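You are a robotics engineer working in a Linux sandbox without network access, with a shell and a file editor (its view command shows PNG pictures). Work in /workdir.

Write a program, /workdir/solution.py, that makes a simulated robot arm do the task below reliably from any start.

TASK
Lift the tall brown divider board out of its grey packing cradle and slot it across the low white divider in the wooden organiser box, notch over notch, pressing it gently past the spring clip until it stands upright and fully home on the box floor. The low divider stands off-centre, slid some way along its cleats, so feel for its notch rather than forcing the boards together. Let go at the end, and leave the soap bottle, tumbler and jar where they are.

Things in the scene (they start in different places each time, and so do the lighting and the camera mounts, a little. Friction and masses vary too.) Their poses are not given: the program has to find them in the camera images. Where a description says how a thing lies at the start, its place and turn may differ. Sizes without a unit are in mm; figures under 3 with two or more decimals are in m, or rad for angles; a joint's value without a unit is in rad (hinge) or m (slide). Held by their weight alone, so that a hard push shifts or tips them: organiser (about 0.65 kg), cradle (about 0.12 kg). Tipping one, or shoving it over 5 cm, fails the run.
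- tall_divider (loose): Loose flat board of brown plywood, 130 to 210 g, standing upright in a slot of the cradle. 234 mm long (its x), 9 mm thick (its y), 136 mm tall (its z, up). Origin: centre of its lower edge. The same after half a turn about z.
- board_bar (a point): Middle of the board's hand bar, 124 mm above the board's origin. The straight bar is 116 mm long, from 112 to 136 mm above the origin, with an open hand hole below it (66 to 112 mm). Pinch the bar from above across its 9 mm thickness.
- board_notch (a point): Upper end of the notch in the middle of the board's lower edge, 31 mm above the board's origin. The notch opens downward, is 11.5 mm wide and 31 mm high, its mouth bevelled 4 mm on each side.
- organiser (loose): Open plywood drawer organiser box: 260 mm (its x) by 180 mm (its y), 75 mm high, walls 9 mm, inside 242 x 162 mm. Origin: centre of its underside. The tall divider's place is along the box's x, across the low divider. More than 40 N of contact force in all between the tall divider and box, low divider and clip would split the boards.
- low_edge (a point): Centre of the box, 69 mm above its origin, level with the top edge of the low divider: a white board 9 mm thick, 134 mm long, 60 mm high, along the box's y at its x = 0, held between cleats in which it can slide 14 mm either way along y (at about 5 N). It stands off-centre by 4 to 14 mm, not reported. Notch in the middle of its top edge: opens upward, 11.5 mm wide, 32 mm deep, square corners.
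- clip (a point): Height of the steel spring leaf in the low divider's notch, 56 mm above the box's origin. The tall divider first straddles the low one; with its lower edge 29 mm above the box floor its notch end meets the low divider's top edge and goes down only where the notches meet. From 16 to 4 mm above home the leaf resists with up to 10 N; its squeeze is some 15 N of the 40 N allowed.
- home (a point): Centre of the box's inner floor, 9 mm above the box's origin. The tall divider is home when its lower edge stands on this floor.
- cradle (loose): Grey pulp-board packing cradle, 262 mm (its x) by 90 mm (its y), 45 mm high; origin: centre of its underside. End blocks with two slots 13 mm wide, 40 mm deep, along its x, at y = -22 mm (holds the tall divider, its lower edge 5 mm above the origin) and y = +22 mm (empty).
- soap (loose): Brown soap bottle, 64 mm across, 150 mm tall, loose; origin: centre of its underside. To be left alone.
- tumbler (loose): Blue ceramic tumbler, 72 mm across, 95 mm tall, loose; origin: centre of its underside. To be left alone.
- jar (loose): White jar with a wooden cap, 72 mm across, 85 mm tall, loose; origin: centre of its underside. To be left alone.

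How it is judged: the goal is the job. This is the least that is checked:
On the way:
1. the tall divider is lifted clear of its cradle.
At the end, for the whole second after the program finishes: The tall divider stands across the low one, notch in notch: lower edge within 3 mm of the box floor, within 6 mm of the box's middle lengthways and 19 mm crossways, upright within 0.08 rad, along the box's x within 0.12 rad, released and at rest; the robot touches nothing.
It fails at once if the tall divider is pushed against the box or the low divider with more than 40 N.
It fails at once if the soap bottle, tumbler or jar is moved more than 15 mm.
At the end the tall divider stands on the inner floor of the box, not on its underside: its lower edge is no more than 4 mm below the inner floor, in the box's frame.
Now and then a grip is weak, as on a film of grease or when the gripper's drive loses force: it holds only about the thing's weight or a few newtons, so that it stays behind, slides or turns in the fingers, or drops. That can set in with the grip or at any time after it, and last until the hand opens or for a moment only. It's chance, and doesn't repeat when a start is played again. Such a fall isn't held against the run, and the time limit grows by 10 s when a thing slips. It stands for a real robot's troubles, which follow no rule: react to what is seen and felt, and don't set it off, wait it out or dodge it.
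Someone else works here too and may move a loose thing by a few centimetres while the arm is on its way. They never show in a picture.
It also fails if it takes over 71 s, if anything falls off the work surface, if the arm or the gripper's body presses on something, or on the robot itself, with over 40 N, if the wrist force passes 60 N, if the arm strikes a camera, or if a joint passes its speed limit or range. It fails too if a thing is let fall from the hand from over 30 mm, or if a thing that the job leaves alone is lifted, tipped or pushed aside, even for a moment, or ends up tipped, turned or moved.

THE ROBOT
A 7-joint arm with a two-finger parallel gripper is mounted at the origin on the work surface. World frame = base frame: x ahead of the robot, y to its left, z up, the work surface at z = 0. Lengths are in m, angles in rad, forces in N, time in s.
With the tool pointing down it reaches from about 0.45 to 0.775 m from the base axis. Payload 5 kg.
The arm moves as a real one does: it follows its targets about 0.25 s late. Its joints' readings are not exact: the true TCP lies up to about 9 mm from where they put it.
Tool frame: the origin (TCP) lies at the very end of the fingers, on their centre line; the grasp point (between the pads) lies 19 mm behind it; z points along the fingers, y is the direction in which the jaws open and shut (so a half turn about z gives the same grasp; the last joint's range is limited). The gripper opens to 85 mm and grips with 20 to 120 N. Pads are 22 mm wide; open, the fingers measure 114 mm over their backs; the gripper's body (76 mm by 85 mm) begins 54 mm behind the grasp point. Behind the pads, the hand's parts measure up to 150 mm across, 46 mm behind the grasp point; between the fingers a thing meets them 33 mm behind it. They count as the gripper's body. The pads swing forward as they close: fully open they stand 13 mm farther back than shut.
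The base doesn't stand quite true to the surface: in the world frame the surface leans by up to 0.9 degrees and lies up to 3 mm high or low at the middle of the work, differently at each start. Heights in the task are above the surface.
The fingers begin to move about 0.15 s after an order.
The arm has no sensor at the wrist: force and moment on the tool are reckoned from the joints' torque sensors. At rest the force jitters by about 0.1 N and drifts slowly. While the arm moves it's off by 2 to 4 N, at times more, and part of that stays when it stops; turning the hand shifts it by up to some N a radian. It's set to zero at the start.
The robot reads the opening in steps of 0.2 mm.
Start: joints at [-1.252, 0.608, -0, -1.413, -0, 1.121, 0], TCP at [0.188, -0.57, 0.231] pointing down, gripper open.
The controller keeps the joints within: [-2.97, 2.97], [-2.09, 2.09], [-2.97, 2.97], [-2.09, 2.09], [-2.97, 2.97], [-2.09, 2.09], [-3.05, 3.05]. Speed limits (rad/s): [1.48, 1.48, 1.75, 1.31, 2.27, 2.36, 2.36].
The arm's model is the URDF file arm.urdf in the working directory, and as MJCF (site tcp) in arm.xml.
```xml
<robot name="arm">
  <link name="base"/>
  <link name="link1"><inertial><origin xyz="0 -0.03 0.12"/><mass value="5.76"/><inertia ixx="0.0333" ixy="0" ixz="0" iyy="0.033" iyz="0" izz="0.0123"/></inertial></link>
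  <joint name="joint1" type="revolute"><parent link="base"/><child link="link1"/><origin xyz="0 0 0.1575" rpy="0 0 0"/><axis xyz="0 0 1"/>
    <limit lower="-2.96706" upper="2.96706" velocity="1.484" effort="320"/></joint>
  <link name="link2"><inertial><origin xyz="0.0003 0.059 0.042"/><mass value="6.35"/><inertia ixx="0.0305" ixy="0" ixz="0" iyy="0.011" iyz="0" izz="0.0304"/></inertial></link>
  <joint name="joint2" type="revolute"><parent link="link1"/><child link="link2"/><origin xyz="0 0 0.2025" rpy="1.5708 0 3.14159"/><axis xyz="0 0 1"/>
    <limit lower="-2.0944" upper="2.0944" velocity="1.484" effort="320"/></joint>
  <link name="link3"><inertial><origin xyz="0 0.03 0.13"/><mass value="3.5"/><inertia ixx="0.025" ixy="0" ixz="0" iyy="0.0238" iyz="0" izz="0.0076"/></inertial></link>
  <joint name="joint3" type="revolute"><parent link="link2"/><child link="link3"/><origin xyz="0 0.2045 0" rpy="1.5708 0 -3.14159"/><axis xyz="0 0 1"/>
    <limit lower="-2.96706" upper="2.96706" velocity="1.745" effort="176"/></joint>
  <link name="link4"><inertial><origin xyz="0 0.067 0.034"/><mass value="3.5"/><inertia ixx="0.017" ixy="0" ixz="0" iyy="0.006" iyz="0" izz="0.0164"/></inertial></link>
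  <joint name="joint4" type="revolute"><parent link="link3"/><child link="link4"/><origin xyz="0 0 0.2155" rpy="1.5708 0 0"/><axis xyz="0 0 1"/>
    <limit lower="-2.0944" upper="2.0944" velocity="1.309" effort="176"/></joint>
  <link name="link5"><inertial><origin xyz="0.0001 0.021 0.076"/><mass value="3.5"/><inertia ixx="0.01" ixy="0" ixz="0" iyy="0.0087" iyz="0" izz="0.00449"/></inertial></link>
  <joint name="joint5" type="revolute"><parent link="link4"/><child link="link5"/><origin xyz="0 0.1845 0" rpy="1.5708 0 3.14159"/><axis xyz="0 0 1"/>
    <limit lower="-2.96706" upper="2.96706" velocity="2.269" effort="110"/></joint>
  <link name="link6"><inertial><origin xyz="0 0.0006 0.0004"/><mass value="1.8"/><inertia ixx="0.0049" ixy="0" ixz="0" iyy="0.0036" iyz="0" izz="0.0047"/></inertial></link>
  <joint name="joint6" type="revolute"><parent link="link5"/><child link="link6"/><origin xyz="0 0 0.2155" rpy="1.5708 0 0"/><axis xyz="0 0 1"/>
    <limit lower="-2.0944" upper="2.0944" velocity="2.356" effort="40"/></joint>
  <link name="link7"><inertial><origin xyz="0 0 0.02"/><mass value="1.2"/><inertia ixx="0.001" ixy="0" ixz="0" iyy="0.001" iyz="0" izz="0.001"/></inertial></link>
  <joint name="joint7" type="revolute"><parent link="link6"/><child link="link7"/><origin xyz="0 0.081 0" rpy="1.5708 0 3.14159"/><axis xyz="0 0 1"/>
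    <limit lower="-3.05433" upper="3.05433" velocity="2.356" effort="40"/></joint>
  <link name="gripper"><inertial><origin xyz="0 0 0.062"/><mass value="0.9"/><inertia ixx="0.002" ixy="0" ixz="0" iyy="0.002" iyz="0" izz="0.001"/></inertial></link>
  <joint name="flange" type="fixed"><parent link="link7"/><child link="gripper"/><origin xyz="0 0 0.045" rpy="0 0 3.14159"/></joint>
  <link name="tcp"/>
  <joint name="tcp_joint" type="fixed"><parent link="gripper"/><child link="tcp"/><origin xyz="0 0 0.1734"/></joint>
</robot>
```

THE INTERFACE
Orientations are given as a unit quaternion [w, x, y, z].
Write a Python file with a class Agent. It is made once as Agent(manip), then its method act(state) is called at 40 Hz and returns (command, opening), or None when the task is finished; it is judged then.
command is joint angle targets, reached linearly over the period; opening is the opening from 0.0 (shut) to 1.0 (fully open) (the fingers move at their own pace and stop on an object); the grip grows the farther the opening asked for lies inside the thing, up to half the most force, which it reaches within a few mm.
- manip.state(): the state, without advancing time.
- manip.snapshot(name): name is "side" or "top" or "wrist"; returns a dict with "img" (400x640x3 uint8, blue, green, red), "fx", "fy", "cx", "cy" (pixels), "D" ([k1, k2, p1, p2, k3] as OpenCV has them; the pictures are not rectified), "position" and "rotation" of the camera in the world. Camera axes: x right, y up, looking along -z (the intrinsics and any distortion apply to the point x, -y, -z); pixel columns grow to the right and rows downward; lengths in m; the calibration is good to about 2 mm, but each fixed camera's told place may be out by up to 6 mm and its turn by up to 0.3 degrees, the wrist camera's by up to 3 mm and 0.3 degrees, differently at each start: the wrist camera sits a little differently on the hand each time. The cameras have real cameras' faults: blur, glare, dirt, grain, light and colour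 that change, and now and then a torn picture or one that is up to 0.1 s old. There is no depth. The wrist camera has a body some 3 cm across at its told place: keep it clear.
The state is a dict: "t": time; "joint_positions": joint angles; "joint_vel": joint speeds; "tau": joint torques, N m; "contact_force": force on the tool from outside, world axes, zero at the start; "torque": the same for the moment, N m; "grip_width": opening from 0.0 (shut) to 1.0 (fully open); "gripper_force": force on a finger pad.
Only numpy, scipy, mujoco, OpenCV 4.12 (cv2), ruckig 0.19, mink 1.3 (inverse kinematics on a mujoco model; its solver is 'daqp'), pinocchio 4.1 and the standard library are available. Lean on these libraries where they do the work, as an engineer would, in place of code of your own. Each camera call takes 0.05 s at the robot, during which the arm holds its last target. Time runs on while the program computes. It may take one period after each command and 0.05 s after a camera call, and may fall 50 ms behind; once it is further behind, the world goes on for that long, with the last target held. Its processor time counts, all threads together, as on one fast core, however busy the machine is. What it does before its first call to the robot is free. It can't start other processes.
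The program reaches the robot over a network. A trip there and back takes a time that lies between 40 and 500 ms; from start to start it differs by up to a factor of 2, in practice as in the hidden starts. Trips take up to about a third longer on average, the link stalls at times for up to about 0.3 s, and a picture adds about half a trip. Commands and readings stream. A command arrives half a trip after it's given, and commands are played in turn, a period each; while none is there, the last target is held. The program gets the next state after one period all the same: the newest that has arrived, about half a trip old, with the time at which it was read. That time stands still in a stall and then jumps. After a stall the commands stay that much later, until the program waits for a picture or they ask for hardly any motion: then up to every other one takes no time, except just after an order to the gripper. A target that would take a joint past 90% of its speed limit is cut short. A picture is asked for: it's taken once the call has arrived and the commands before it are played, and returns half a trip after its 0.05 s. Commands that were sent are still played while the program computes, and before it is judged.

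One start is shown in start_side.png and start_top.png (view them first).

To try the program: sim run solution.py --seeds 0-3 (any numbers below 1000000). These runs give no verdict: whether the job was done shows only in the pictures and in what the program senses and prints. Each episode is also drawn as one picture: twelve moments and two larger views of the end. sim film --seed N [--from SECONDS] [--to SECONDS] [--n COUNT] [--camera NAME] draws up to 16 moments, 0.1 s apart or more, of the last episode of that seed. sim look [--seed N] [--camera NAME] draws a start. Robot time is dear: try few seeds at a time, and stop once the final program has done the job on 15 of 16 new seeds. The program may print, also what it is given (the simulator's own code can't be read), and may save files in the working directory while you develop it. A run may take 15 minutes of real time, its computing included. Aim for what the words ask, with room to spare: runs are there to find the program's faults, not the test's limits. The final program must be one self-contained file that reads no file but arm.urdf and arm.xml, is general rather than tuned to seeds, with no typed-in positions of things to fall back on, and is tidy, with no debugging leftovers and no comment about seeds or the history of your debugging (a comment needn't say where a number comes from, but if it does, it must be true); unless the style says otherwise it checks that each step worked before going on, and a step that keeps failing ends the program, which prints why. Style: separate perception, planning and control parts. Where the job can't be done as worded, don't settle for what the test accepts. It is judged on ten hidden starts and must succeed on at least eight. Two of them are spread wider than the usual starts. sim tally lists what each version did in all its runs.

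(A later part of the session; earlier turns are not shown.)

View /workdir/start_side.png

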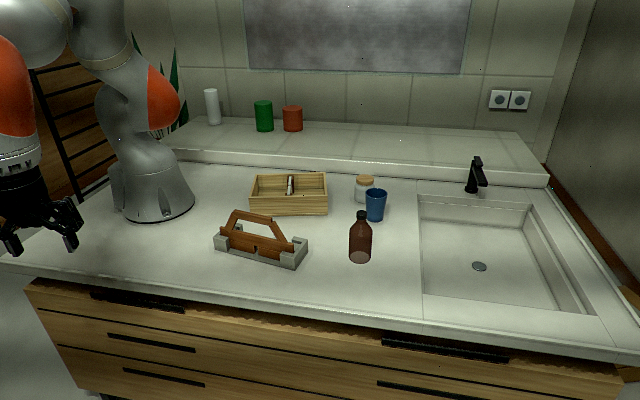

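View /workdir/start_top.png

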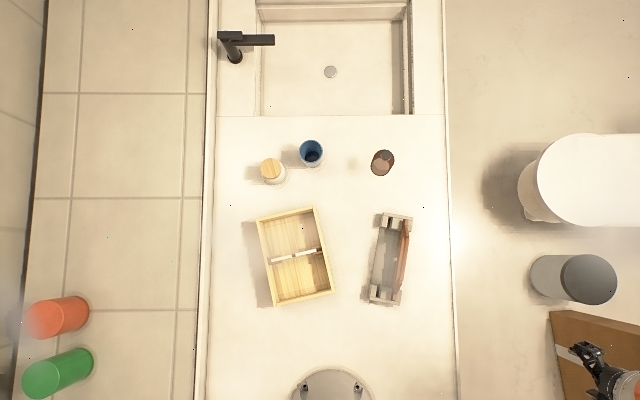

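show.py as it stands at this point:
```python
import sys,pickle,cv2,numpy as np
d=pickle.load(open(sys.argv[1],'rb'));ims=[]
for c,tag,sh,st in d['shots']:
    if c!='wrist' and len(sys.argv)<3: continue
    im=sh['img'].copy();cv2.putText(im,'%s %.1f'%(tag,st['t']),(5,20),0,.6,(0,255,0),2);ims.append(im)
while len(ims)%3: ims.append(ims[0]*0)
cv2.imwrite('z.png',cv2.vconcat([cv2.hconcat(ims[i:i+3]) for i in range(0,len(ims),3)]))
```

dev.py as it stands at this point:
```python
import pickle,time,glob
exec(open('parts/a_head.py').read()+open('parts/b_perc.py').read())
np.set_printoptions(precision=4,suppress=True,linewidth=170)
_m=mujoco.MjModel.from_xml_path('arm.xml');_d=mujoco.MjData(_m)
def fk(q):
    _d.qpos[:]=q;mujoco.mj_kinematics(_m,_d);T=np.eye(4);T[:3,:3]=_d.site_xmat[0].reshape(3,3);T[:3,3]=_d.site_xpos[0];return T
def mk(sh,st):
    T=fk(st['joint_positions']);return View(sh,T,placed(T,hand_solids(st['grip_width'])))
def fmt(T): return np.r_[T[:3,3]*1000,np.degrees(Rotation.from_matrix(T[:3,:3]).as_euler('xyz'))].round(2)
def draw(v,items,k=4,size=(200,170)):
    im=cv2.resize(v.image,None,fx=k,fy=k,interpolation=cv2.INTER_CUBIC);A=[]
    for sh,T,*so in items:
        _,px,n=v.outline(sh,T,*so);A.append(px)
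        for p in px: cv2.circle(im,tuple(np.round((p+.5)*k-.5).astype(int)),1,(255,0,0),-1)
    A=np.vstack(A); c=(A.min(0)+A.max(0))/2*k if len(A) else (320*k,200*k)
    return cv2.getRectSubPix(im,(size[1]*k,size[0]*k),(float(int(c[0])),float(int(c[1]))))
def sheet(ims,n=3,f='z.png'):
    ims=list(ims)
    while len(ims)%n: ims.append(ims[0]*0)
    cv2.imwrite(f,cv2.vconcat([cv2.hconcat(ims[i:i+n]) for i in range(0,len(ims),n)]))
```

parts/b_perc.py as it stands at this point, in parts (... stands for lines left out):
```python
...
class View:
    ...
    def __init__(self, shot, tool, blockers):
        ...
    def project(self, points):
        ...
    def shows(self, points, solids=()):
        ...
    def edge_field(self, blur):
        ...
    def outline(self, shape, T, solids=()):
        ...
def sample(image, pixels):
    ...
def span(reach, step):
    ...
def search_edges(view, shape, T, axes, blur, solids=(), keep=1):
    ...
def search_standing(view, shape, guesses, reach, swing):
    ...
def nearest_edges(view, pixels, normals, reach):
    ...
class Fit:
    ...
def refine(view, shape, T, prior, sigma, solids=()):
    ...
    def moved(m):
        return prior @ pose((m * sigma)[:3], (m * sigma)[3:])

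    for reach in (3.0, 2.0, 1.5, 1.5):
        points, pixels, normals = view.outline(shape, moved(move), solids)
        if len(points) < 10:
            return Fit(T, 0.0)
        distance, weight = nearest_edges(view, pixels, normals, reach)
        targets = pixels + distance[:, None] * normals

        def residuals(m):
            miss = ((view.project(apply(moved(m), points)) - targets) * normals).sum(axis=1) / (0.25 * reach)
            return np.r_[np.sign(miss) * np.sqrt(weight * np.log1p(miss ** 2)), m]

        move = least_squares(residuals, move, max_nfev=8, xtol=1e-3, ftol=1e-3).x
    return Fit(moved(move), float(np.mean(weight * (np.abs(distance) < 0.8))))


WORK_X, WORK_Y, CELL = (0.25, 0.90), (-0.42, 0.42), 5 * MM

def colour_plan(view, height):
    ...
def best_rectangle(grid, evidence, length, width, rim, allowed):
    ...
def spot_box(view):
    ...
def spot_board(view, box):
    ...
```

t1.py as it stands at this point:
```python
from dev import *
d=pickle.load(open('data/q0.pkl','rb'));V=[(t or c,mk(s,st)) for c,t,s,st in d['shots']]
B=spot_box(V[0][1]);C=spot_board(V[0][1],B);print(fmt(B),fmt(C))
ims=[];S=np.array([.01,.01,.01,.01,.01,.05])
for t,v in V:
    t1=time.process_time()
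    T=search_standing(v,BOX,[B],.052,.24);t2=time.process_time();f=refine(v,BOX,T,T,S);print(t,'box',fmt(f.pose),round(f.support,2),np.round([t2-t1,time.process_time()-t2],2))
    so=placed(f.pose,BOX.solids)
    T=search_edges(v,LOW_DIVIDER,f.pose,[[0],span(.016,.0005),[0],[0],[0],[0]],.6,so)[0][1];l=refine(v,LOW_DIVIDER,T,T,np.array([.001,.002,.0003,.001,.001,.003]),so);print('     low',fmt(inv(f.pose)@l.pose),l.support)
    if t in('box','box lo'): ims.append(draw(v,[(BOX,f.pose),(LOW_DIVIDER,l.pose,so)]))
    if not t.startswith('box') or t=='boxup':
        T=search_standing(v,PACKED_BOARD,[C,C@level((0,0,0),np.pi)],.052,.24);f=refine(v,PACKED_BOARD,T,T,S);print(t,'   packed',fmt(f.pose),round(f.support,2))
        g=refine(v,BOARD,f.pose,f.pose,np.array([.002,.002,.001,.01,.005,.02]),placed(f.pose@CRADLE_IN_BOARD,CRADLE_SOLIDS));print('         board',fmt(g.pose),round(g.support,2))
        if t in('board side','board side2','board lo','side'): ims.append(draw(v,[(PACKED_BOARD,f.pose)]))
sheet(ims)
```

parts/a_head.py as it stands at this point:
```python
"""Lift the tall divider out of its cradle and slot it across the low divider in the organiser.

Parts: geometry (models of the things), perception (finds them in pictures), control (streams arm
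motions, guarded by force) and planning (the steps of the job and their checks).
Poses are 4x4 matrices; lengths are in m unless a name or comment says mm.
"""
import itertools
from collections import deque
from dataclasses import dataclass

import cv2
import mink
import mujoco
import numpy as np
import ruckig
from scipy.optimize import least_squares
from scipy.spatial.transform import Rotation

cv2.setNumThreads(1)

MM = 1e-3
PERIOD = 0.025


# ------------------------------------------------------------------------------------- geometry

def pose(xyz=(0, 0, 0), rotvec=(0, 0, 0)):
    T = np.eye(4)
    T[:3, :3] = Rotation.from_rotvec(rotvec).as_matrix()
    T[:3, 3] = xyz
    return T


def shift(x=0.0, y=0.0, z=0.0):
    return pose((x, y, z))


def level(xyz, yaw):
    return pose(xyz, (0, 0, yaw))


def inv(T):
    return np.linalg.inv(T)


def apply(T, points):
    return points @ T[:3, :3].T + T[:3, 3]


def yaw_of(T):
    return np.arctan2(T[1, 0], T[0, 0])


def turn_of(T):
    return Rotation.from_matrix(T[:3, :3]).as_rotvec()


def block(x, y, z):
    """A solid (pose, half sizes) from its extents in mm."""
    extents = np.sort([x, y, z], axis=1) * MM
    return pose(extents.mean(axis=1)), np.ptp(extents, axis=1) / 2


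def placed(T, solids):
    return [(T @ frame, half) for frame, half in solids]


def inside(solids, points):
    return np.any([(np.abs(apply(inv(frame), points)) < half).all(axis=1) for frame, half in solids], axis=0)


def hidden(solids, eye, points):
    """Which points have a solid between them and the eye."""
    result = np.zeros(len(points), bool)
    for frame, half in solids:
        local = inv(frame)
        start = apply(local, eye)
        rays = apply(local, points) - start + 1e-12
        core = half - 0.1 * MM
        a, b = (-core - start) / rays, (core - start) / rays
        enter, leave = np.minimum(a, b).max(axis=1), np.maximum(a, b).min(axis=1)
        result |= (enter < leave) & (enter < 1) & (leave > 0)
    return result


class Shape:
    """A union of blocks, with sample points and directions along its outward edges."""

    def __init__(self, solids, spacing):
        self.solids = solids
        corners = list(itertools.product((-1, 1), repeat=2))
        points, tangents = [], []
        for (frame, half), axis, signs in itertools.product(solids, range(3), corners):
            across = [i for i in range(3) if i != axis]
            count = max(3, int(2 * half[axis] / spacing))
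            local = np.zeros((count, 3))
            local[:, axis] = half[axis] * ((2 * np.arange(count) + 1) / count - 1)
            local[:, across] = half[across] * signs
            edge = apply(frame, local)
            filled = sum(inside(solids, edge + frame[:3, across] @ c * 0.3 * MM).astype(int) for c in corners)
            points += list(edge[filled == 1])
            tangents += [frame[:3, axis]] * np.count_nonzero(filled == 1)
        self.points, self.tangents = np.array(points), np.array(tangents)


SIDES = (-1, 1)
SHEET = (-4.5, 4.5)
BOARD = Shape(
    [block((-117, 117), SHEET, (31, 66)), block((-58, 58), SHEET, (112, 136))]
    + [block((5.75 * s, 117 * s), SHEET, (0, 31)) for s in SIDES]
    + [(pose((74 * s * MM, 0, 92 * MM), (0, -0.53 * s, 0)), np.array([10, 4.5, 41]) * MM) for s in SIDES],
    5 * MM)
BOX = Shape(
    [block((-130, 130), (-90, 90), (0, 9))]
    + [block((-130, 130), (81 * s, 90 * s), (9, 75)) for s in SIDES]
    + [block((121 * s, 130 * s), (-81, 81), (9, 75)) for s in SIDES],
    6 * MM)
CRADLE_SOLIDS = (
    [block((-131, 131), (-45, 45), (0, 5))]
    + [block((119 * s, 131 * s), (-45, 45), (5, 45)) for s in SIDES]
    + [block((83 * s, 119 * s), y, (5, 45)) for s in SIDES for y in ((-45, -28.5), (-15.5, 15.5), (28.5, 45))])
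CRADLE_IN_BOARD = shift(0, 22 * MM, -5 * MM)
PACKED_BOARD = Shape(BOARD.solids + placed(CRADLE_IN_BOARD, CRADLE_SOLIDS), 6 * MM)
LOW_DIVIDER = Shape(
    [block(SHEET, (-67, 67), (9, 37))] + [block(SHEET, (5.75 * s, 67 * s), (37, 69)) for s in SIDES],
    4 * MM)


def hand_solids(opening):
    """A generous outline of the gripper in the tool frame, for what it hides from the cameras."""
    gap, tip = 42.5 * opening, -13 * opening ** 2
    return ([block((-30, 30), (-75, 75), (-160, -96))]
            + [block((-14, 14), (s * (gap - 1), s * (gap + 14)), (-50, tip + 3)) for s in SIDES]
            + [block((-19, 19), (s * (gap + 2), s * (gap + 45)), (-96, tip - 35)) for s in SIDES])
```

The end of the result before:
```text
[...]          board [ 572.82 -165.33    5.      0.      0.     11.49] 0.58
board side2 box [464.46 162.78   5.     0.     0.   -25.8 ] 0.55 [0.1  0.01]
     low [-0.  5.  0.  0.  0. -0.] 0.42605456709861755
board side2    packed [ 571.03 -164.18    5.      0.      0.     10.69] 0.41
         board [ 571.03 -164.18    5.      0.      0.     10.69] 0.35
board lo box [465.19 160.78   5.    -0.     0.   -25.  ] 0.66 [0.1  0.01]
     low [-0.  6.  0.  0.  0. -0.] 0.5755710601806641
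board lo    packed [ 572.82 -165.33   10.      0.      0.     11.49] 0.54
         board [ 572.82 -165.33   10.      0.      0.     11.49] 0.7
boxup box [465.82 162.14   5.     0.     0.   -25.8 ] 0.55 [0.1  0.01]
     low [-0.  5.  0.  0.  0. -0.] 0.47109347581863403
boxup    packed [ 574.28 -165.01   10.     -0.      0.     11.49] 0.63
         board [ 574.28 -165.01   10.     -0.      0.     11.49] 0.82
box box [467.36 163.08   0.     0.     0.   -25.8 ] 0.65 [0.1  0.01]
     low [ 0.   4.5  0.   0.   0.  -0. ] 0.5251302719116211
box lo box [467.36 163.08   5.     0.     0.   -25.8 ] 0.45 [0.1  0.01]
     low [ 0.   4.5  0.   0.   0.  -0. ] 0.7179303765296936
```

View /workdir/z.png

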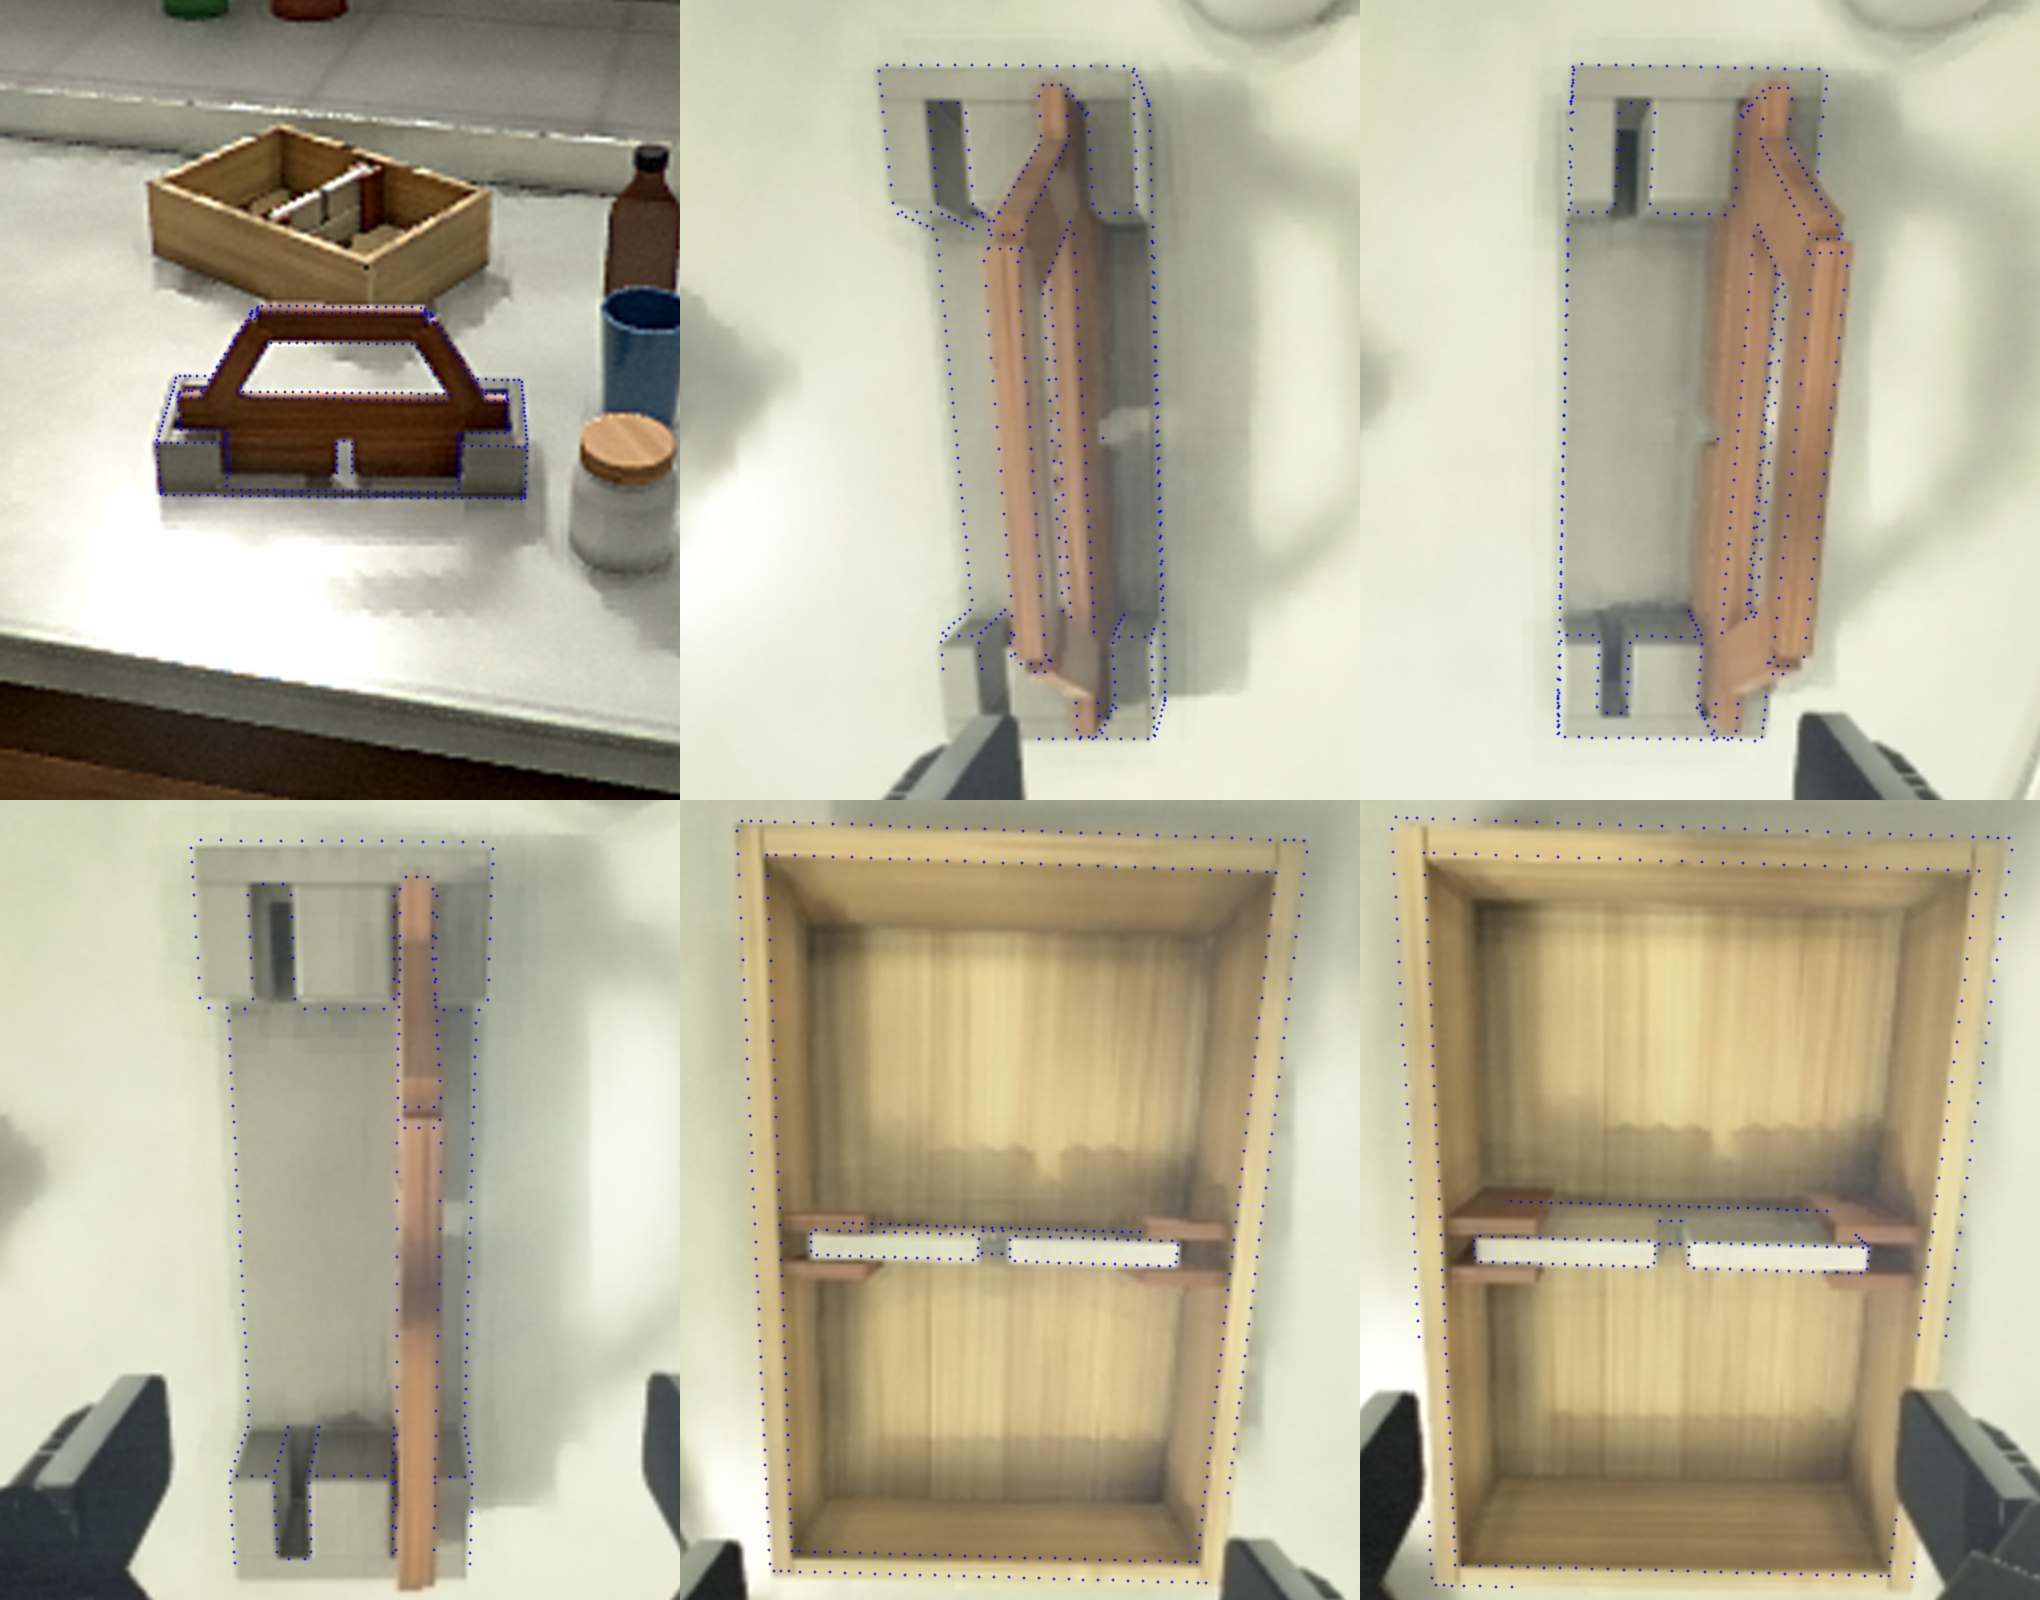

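```bash
cd /workdir; python - <<'E'
b=open('parts/b_perc.py').read()
b=b.replace("""        def residuals(m):
""","""        def residuals(step):
            m = move + step
""").replace("move = least_squares(residuals, move,","move = move + least_squares(residuals, np.zeros(6),")
open('parts/b_perc.py','w').write(b)
a=open('parts/a_head.py').read()
a=a.replace("83 * s","85 * s")
open('parts/a_head.py','w').write(a)
E
python t1.py
cat > t2.py <<'E'
from dev import *
from scipy.optimize import minimize
d=pickle.load(open('data/q0.pkl','rb'));V=[(t or c,mk(s,st)) for c,t,s,st in d['shots']]
C=level((.572,-.164,.005),.2);S=np.array([.01,.01,.01,.01,.01,.05]);F=[]
for t,v in V:
    if t in('side','board side','board side2','board lo','board hi','boxup','box','box lo'):
        T=search_standing(v,PACKED_BOARD,[C],.02,.08);f=refine(v,PACKED_BOARD,T,T,S);F.append((v,f.pose));print(t,fmt(f.pose),f.support)
g=np.stack(np.meshgrid(np.linspace(-.136,.136,1360),[0],np.linspace(.15,.04,550),indexing='ij'),-1)[:,0].transpose(1,0,2)
def rect(v,T):
    y=np.sign(apply(inv(T),v.eye)[1])*.0045
    im=cv2.remap(v.image,v.project(apply(T,g+[0,y,0])).astype(np.float32),None,cv2.INTER_CUBIC)
    for p in BOARD.points: cv2.circle(im,(int((p[0]+.136)*5000),int((.15-p[2])*5000)),2,(255,0,0),-1)
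    return im
sheet([rect(*F[i]) for i in (0,2,3)],1,'z2.png')
E
python t2.py
```

View /workdir/z2.png

```text
[475. 170.   0.   0.   0. -25.] [ 580. -160.    5.    0.    0.   10.]
top box [475.6  171.16   4.71   1.66  -0.28 -25.29] 0.71 [0.11 0.02]
     low [ 0.05  4.61 -0.01  0.    0.05  0.04] 0.9125756025314331
top    packed [ 581.94 -155.69   18.05    0.9     0.13   11.5 ] 0.6
         board [ 582.47 -155.7    18.19    0.86    0.08   11.53] 0.46
side box [465.35 177.86   0.18   0.14   0.48 -24.68] 0.74 [0.11 0.02]
     low [-0.71  4.24  0.09  0.   -0.   -0.1 ] 0.853396475315094
side    packed [ 578.33 -159.36    6.46   -0.04    0.99   13.11] 0.8
         board [ 578.96 -159.17    5.26   -0.88    0.74   12.72] 0.79
board hi box [463.3  167.48   2.08   0.8    1.16 -25.24] 0.72 [0.09 0.02]
     low [-0.38  4.4   0.06 -0.    0.01 -0.13] 0.5769522190093994
board hi    packed [ 571.46 -163.61    5.86    0.62    0.74   11.3 ] 0.74
         board [ 571.85 -163.79    6.63    0.5     0.67   11.15] 0.86
board side box [464.38 164.64   4.86   0.41   0.73 -25.41] 0.76 [0.11 0.02]
     low [-0.12  4.2   0.13  0.   -0.02  0.05] 0.6177098155021667
board side    packed [ 571.97 -163.85    5.68    0.72    0.68   11.49] 0.7
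         board [ 572.3  -163.73    5.92    0.81    0.56   11.38] 0.72
board side2 box [463.76 166.6    1.68   0.87   1.14 -25.3 ] 0.8 [0.1  0.02]
     low [-0.41  4.37  0.14 -0.01  0.01 -0.22] 0.555374026298523
board side2    packed [ 572.14 -164.26    4.13    0.79    0.78   11.46] 0.63
         board [ 572.77 -164.33    4.09    0.69    0.55   11.29] 0.62
board lo box [464.61 161.99   5.31   0.02   0.6  -25.11] 0.71 [0.1  0.02]
     low [ 0.27  4.66  0.27  0.02 -0.02  0.14] 0.5871701240539551
board lo    packed [ 571.7  -164.87    6.74    0.5     1.02   11.46] 0.74
         board [ 572.17 -165.32    6.83    0.27    0.92   11.41] 0.86
boxup box [464.01 164.65   4.17   0.39   0.83 -25.32] 0.72 [0.1  0.02]
     low [-0.12  4.45  0.13  0.02 -0.01  0.04] 0.5331330299377441
boxup    packed [ 572.78 -164.22    6.43    0.47    0.43   11.55] 0.7
         board [ 573.14 -164.45    5.23    0.33    0.31   11.56] 0.81
box box [466.45 163.98   2.     0.45   0.36 -25.44] 0.89 [0.1  0.02]
     low [-0.16  4.29  0.   -0.    0.04 -0.01] 0.6997824311256409
box lo box [466.25 163.63   2.47   0.17   0.51 -25.44] 0.88 [0.11 0.02]
     low [-0.18  4.59  0.04 -0.    0.03  0.01] 0.754267692565918
side [ 578.24 -159.06    6.25   -0.04    0.98   13.12] 0.7982938289642334
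board hi [ 571.47 -163.61    5.89    0.61    0.74   11.3 ] 0.7380709648132324
board side [ 571.96 -163.85    5.68    0.72    0.67   11.49] 0.6910081505775452
board side2 [ 572.15 -164.25    4.19    0.78    0.77   11.44] 0.6358509659767151
board lo [ 571.71 -164.88    6.74    0.49    1.02   11.47] 0.7378131747245789
boxup [ 572.76 -164.23    6.35    0.46    0.45   11.55] 0.7035606503486633
box [ 572.87 -164.06    3.35   -0.04   -0.2    11.61] 0.5689147710800171
box lo [ 574.12 -160.89    5.3    -0.18    1.06   11.8 ] 0.4734824001789093
```

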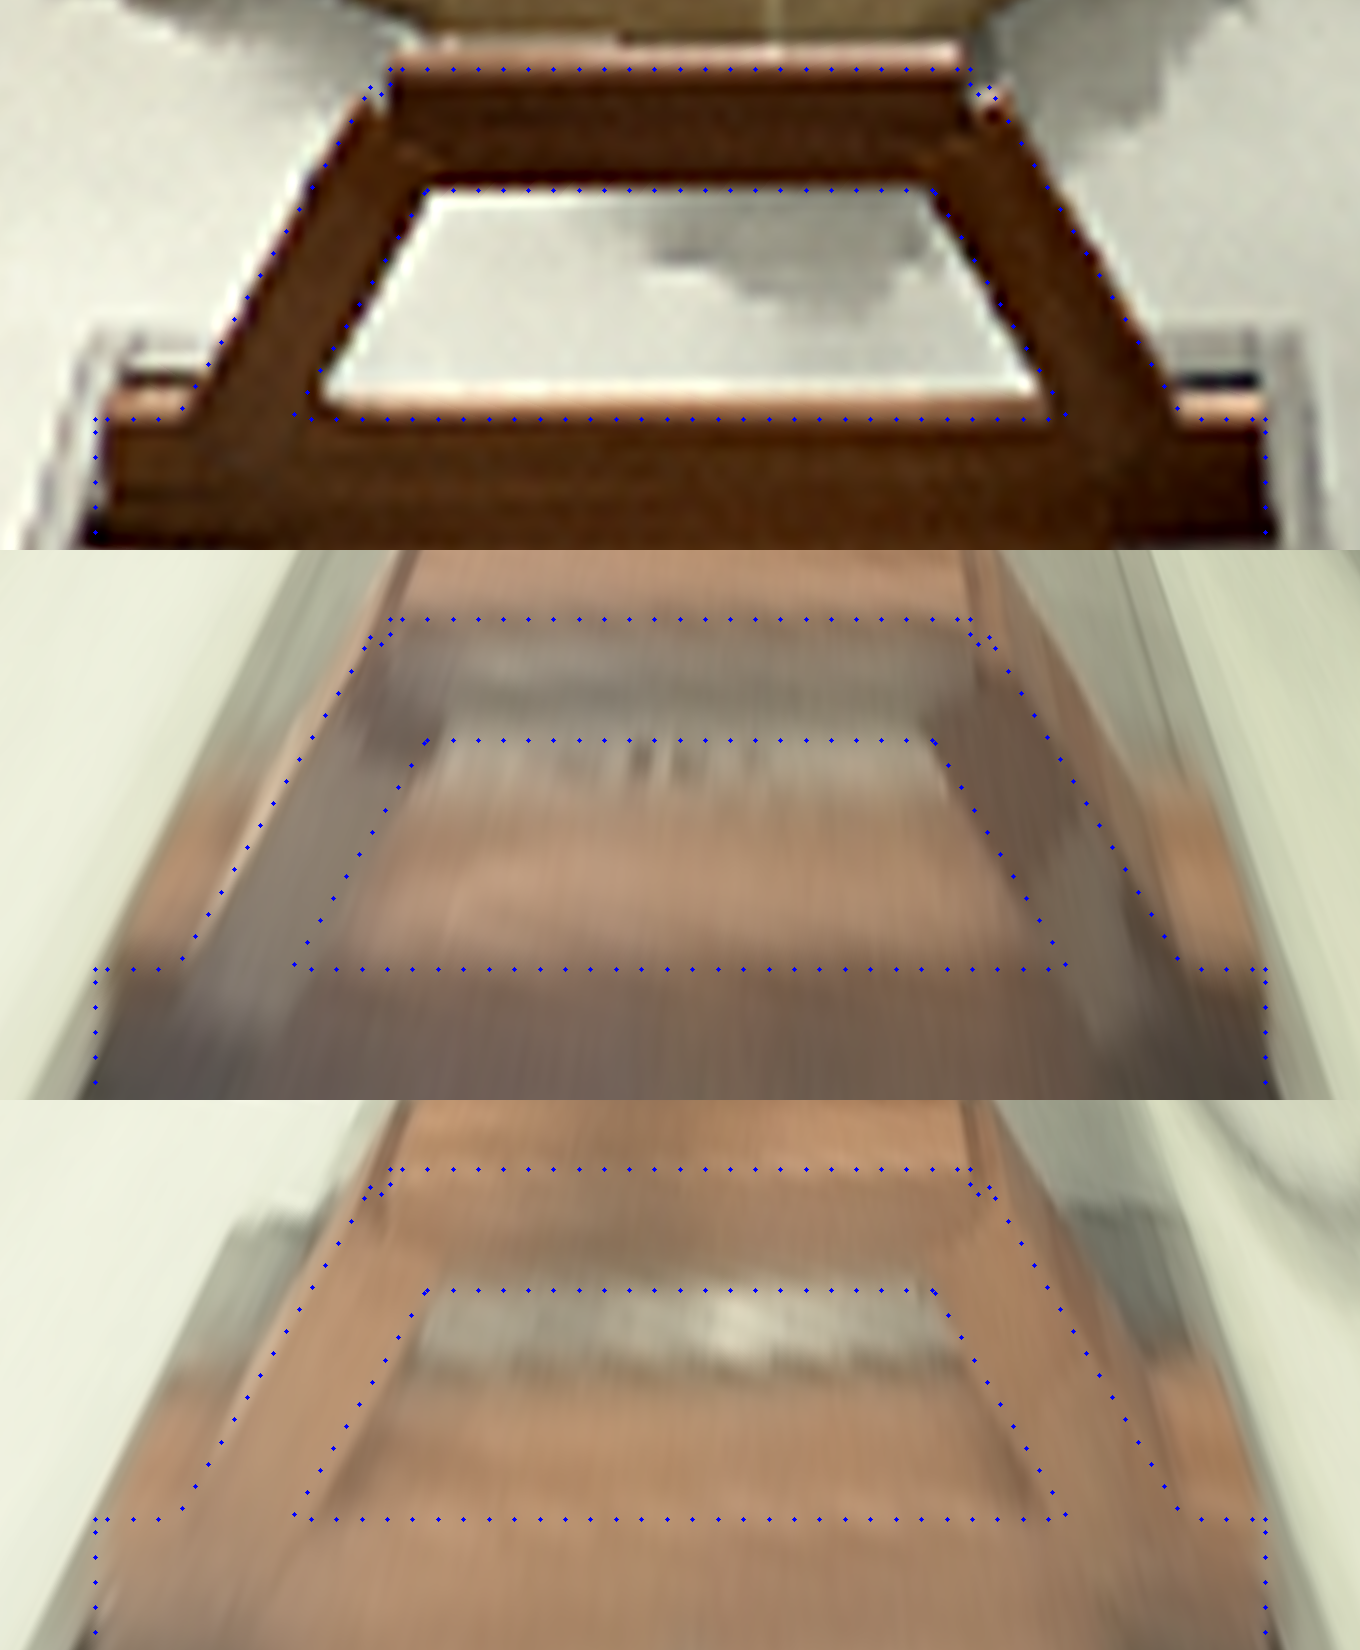

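```bash
cd /workdir; sed -i 's/pose((74 \* s \* MM, 0, 92 \* MM), (0, -0.53 \* s, 0)), np.array(\[10, 4.5, 41\])/pose((75 * s * MM, 0, 91 * MM), (0, -0.52 * s, 0)), np.array([11, 4.5, 38])/' parts/a_head.py
cat > parts/c_ctrl.py <<'E'
# -------------------------------------------------------------------------------------- control

class Kinematics:
    """Forward and inverse kinematics of the TCP, with the elbow kept over the arm's plane."""

    def __init__(self):
        model = mujoco.MjModel.from_xml_path("arm.xml")
        self.configuration = mink.Configuration(model)
        self.reach = mink.FrameTask("tcp", "site", position_cost=1.0, orientation_cost=0.5)
        self.elbow = mink.PostureTask(model, cost=[0, 0, 0.1, 0, 0, 0, 0])
        self.elbow.set_target(np.zeros(7))
        self.limits = [mink.ConfigurationLimit(model, min_distance_from_limits=0.02)]

    def forward(self, joints):
        self.configuration.update(np.array(joints))
        return self.configuration.get_transform_frame_to_world("tcp", "site").as_matrix()

    def inverse(self, T, seed, iterations=2):
        self.configuration.update(np.array(seed))
        self.reach.set_target(mink.SE3.from_matrix(T))
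        for _ in range(iterations):
            step = mink.solve_ik(self.configuration, [self.reach, self.elbow], 1.0, "daqp", 1e-5, limits=self.limits)
            self.configuration.integrate_inplace(step, 1.0)
        return self.configuration.q.copy()


def progress(*limits):
    """A jerk-limited rise from 0 to 1, a value per period. Each limit is (distance, speed, acceleration)."""
    request = ruckig.InputParameter(1)
    request.current_position, request.target_position = [0.0], [1.0]
    request.max_velocity = [min(speed / max(distance, 1e-5) for distance, speed, _ in limits)]
    request.max_acceleration = [min(acceleration / max(distance, 1e-5) for distance, _, acceleration in limits)]
    request.max_jerk = [8 * request.max_acceleration[0]]
    trajectory = ruckig.Trajectory(1)
    ruckig.Ruckig(1).calculate(request, trajectory)
    for t in np.arange(PERIOD, trajectory.duration + PERIOD, PERIOD):
        yield trajectory.at_time(min(t, trajectory.duration))[0][0]


class Arm:
    """Keeps the targets to be sent. Its motions are generators that yield once per control period."""

    def __init__(self, manip):
        self.manip = manip
        self.kinematics = Kinematics()
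        self.state = self.joints = self.target = self.tool = None
        self.opening = 1.0
        self.forces = deque(maxlen=4)

    def update(self, state):
        self.state = state
        self.tool = self.kinematics.forward(state["joint_positions"])
        self.forces.append(state["contact_force"])
        if self.joints is None:
            self.joints, self.target = np.array(state["joint_positions"]), self.tool

    @property
    def force(self):
        return np.mean(self.forces, axis=0)

    @property
    def gap(self):
        return self.state["grip_width"] * 85 * MM

    def aim(self, T):
        self.joints, self.target = self.kinematics.inverse(T, self.joints), T

    def pause(self, seconds):
        for _ in range(round(seconds / PERIOD)):
            yield

    def swing(self, T):
        """Move to T along a straight line in joint space."""
        start, end = self.joints, self.kinematics.inverse(T, self.joints, iterations=40)
        for s in progress((np.abs(end - start).max(), 1.1, 2.2)):
            self.joints = start + s * (end - start)
            yield
        self.target = T

    def move(self, T, speed=0.3, acceleration=0.7, until=None):
        """Move the TCP to T in a straight line. Returns False if `until()` cut the move short."""
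        start = self.target
        travel, turn = T[:3, 3] - start[:3, 3], turn_of(inv(start) @ T)
        for s in progress((np.linalg.norm(travel), speed, acceleration), (np.linalg.norm(turn), 1.0, 2.0)):
            if until and until():
                return False
            self.aim(pose(s * travel) @ start @ pose(rotvec=s * turn))
            yield
        return True

    def look(self, camera="wrist", settle=0.45):
        yield from self.pause(settle)
        shot = self.manip.snapshot(camera)
        self.update(self.manip.state())
        return View(shot, self.tool, placed(self.tool, hand_solids(self.state["grip_width"])))


E
cat > parts/x_exp.py <<'E'
import pickle
np.set_printoptions(precision=4,suppress=True,linewidth=170)
def fmt(T): return np.r_[T[:3,3]*1000,np.degrees(Rotation.from_matrix(T[:3,:3]).as_euler('xyz'))].round(2)
FLIP=pose(rotvec=(np.pi,0,0))
def flat(T): return level(T[:3,3],(yaw_of(T)+np.pi/2)%np.pi-np.pi/2)
S=np.array([.01,.01,.01,.01,.01,.05])
class Rec:
    def __init__(s,m): s.m=m; s.shots=[]
    def state(s): return s.m.state()
    def snapshot(s,c): d=s.m.snapshot(c); s.shots.append((c,'',d,s.m.state())); return d
def box_at(v,B,so=()):
    T=search_standing(v,BOX,[B],.03,.12);f=refine(v,BOX,T,T,S,so)
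    so=[*so,*placed(f.pose,BOX.solids)]
    T=search_edges(v,LOW_DIVIDER,f.pose,[[0],span(.016,.0005),[0],[0],[0],[0]],.6,so)[0][1];l=refine(v,LOW_DIVIDER,T,T,np.array([.001,.002,.0003,.001,.001,.003]),so)
    print('box',fmt(f.pose),f.support,fmt(inv(f.pose)@l.pose),l.support); return f.pose,l.pose
class Agent:
    def __init__(s,m): s.r=Rec(m); s.a=Arm(s.r); s.g=s.run(); s.log=[]
    def act(s,st):
        s.a.update(st)
        try: next(s.g)
        except StopIteration:
            pickle.dump(dict(log=s.log,shots=s.r.shots),open('data/q1.pkl','wb')); return None
        s.log.append((st,s.a.joints,s.a.opening)); return s.a.joints,s.a.opening
    def run(s):
        a=s.a; v=yield from a.look('top',0); B=spot_box(v); C=spot_board(v,B)
        yield from a.swing(flat(B)@shift(-.02,0,.23)@FLIP); v=yield from a.look(); B,L=box_at(v,B)
        for z in (.21,.1):
            yield from a.move(flat(C)@shift(0,0,z)@FLIP); v=yield from a.look()
            T=search_standing(v,PACKED_BOARD,[C,C@level((0,0,0),np.pi)],.03,.12);f=refine(v,PACKED_BOARD,T,T,S)
            g=refine(v,BOARD,f.pose,f.pose,np.array([.002,.002,.001,.01,.005,.02]),placed(f.pose@CRADLE_IN_BOARD,CRADLE_SOLIDS));C=g.pose;print('board',fmt(f.pose),f.support,fmt(C),g.support)
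            a.opening=.6
        a.opening=0; yield from a.pause(1.2); v=yield from a.look()
        H=inv(v.tool)@flat(C); H=pose((H[0,3],0,H[2,3]))@FLIP@pose(rotvec=(0,Rotation.from_matrix((inv(flat(C))@C)[:3,:3]).as_euler('xyz')[1]*0+.012,0))
        def held(v):
            T=v.tool@H; T=search_edges(v,BOARD,T,[span(.003,.001),span(.004,.0005),[0],[0],[0],[0]],.6)[0][1]
            g=refine(v,BOARD,T,T,np.array([.002,.003,.002,.004,.005,.005]));print('held',fmt(inv(v.tool@FLIP)@g.pose),g.support,a.gap,a.state['gripper_force']);return inv(v.tool)@g.pose
        held(v)
        yield from a.move(shift(z=.12)@a.target); v=yield from a.look(); H=held(v)
        yield from a.move(L@shift(z=.12)@inv(H)); v=yield from a.look(); H=held(v); B,L=box_at(v,B,placed(v.tool@H,BOARD.solids))
        yield from a.look('side',0)
        yield from a.move(L@shift(z=.085)@inv(H)); v=yield from a.look(); H=held(v); B,L=box_at(v,B,placed(v.tool@H,BOARD.solids))
        yield from a.move(L@shift(0,.005,.085)@inv(H))
        yield from a.move(L@shift(0,.005,.046)@inv(H),.03); v=yield from a.look(); H=held(v); B,L=box_at(v,B,placed(v.tool@H,BOARD.solids))
        print('feel',a.state['t'],fmt(L@shift(z=.038)@inv(H))); f0=a.force[2]
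        yield from a.move(L@shift(0,.005,.032)@inv(H),.003,until=lambda:a.force[2]-f0>12); yield from a.pause(1)
        yield from a.move(L@shift(0,.005,.044)@inv(H),.03);yield from a.move(L@shift(0,0,.044)@inv(H),.03); v=yield from a.look(); H=held(v); B,L=box_at(v,B,placed(v.tool@H,BOARD.solids))
        print('in',a.state['t'],fmt(L@shift(z=.009)@inv(H)))
        yield from a.move(L@shift(0,0,.005)@inv(H),.005,until=lambda:a.force[2]-f0>18); yield from a.pause(1)
        v=yield from a.look(); H=held(v); B,L=box_at(v,B,placed(v.tool@H,BOARD.solids))
        a.opening=.6; yield from a.pause(.8); v=yield from a.look(); yield from a.move(shift(z=.1)@a.target); v=yield from a.look();yield from a.look('side',0)
E
cat parts/a_head.py parts/b_perc.py parts/c_ctrl.py parts/x_exp.py > probe.py; sim run probe.py --seeds 0; python show.py data/q1.pkl all
```

View /workdir/z.png

```text
seed 0: stopped at 30.47 s: the force at the wrist passed 60 N (30.47 s, 0.98 s of it while the program computed)
  peaks (forces smoothed over 0.04 s; joint_speed as a share of its limit): {'wrist_N': 61.49, 'joint_speed': 0.74}
  printed:
    box [466.47 164.24   1.8    0.48   0.43 -25.43] 0.8773402571678162 [0.02 4.77 0.06 0.   0.03 0.08] 0.7193324565887451
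    board [ 572.17 -164.11    5.57    0.55    0.69   11.35] 0.7217960953712463 [ 573.27 -164.37    4.16    0.33    0.44   11.3 ] 0.9025097489356995
    board [ 571.5  -165.      6.88    0.69    1.14   11.36] 0.7161027789115906 [ 572.89 -165.01    6.27    0.64    0.75   11.5 ] 0.8166829943656921
    held [ -0.34   0.16 -97.94   0.09   0.52   0.24] 0.8024337291717529 0.008233255269320843 58.94095480442047
    held [ -0.26  -0.03 -98.54   0.06   0.49   0.25] 0.8905396461486816 0.008233255269320843 58.29793632030487
    held [  0.25  -0.16 -98.98   0.09   0.28   0.25] 0.9067005515098572 0.008233255269320843 58.31657946109772
    box [466.24 163.29   2.02  -0.51   0.32 -25.39] 0.8750342726707458 [-0.6   4.33  0.02  0.    0.01  0.17] 0.7129032015800476
    held [  0.29  -0.05 -99.19   0.06   0.17   0.22] 0.8958640098571777 0.008233255269320843 58.3135324716568
    box [466.45 163.13   2.19  -0.48   0.31 -25.56] 0.8803353905677795 [-0.31  4.39  0.07  0.    0.    0.11] 0.7235050797462463
    held [  0.35  -0.01 -99.29   0.09   0.14   0.25] 0.8658884167671204 0.008233255269320843 58.313148021698
    box [466.19 163.11   2.63  -0.3    0.7  -25.61] 0.8768866658210754 [-0.25  4.21  0.    0.    0.01  0.19] 0.6875463724136353
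    feel 17.15 [469.16 167.34 139.9  179.61   0.57 -25.67]
    held [  0.48   0.1  -99.79   0.13   0.08   0.28] 0.839780867099762 0.008233255269320843 58.307538628578186
    box [466.27 163.03   2.79  -0.22   0.74 -25.52] 0.8346377611160278 [-0.39  4.28  0.    0.01 -0.01  0.22] 0.6760229468345642
    in 22.575 [468.69 167.21 111.57 179.66   0.66 -25.57]
seed 0 drawn, picture: /workdir/pics/film_3_0.png
1 run
Traceback (most recent call last):
  File "/workdir/show.py", line 2, in <module>
    d=pickle.load(open(sys.argv[1],'rb'));ims=[]
                  ~~~~^^^^^^^^^^^^^^^^^^
FileNotFoundError: [Errno 2] No such file or directory: 'data/q1.pkl'
```

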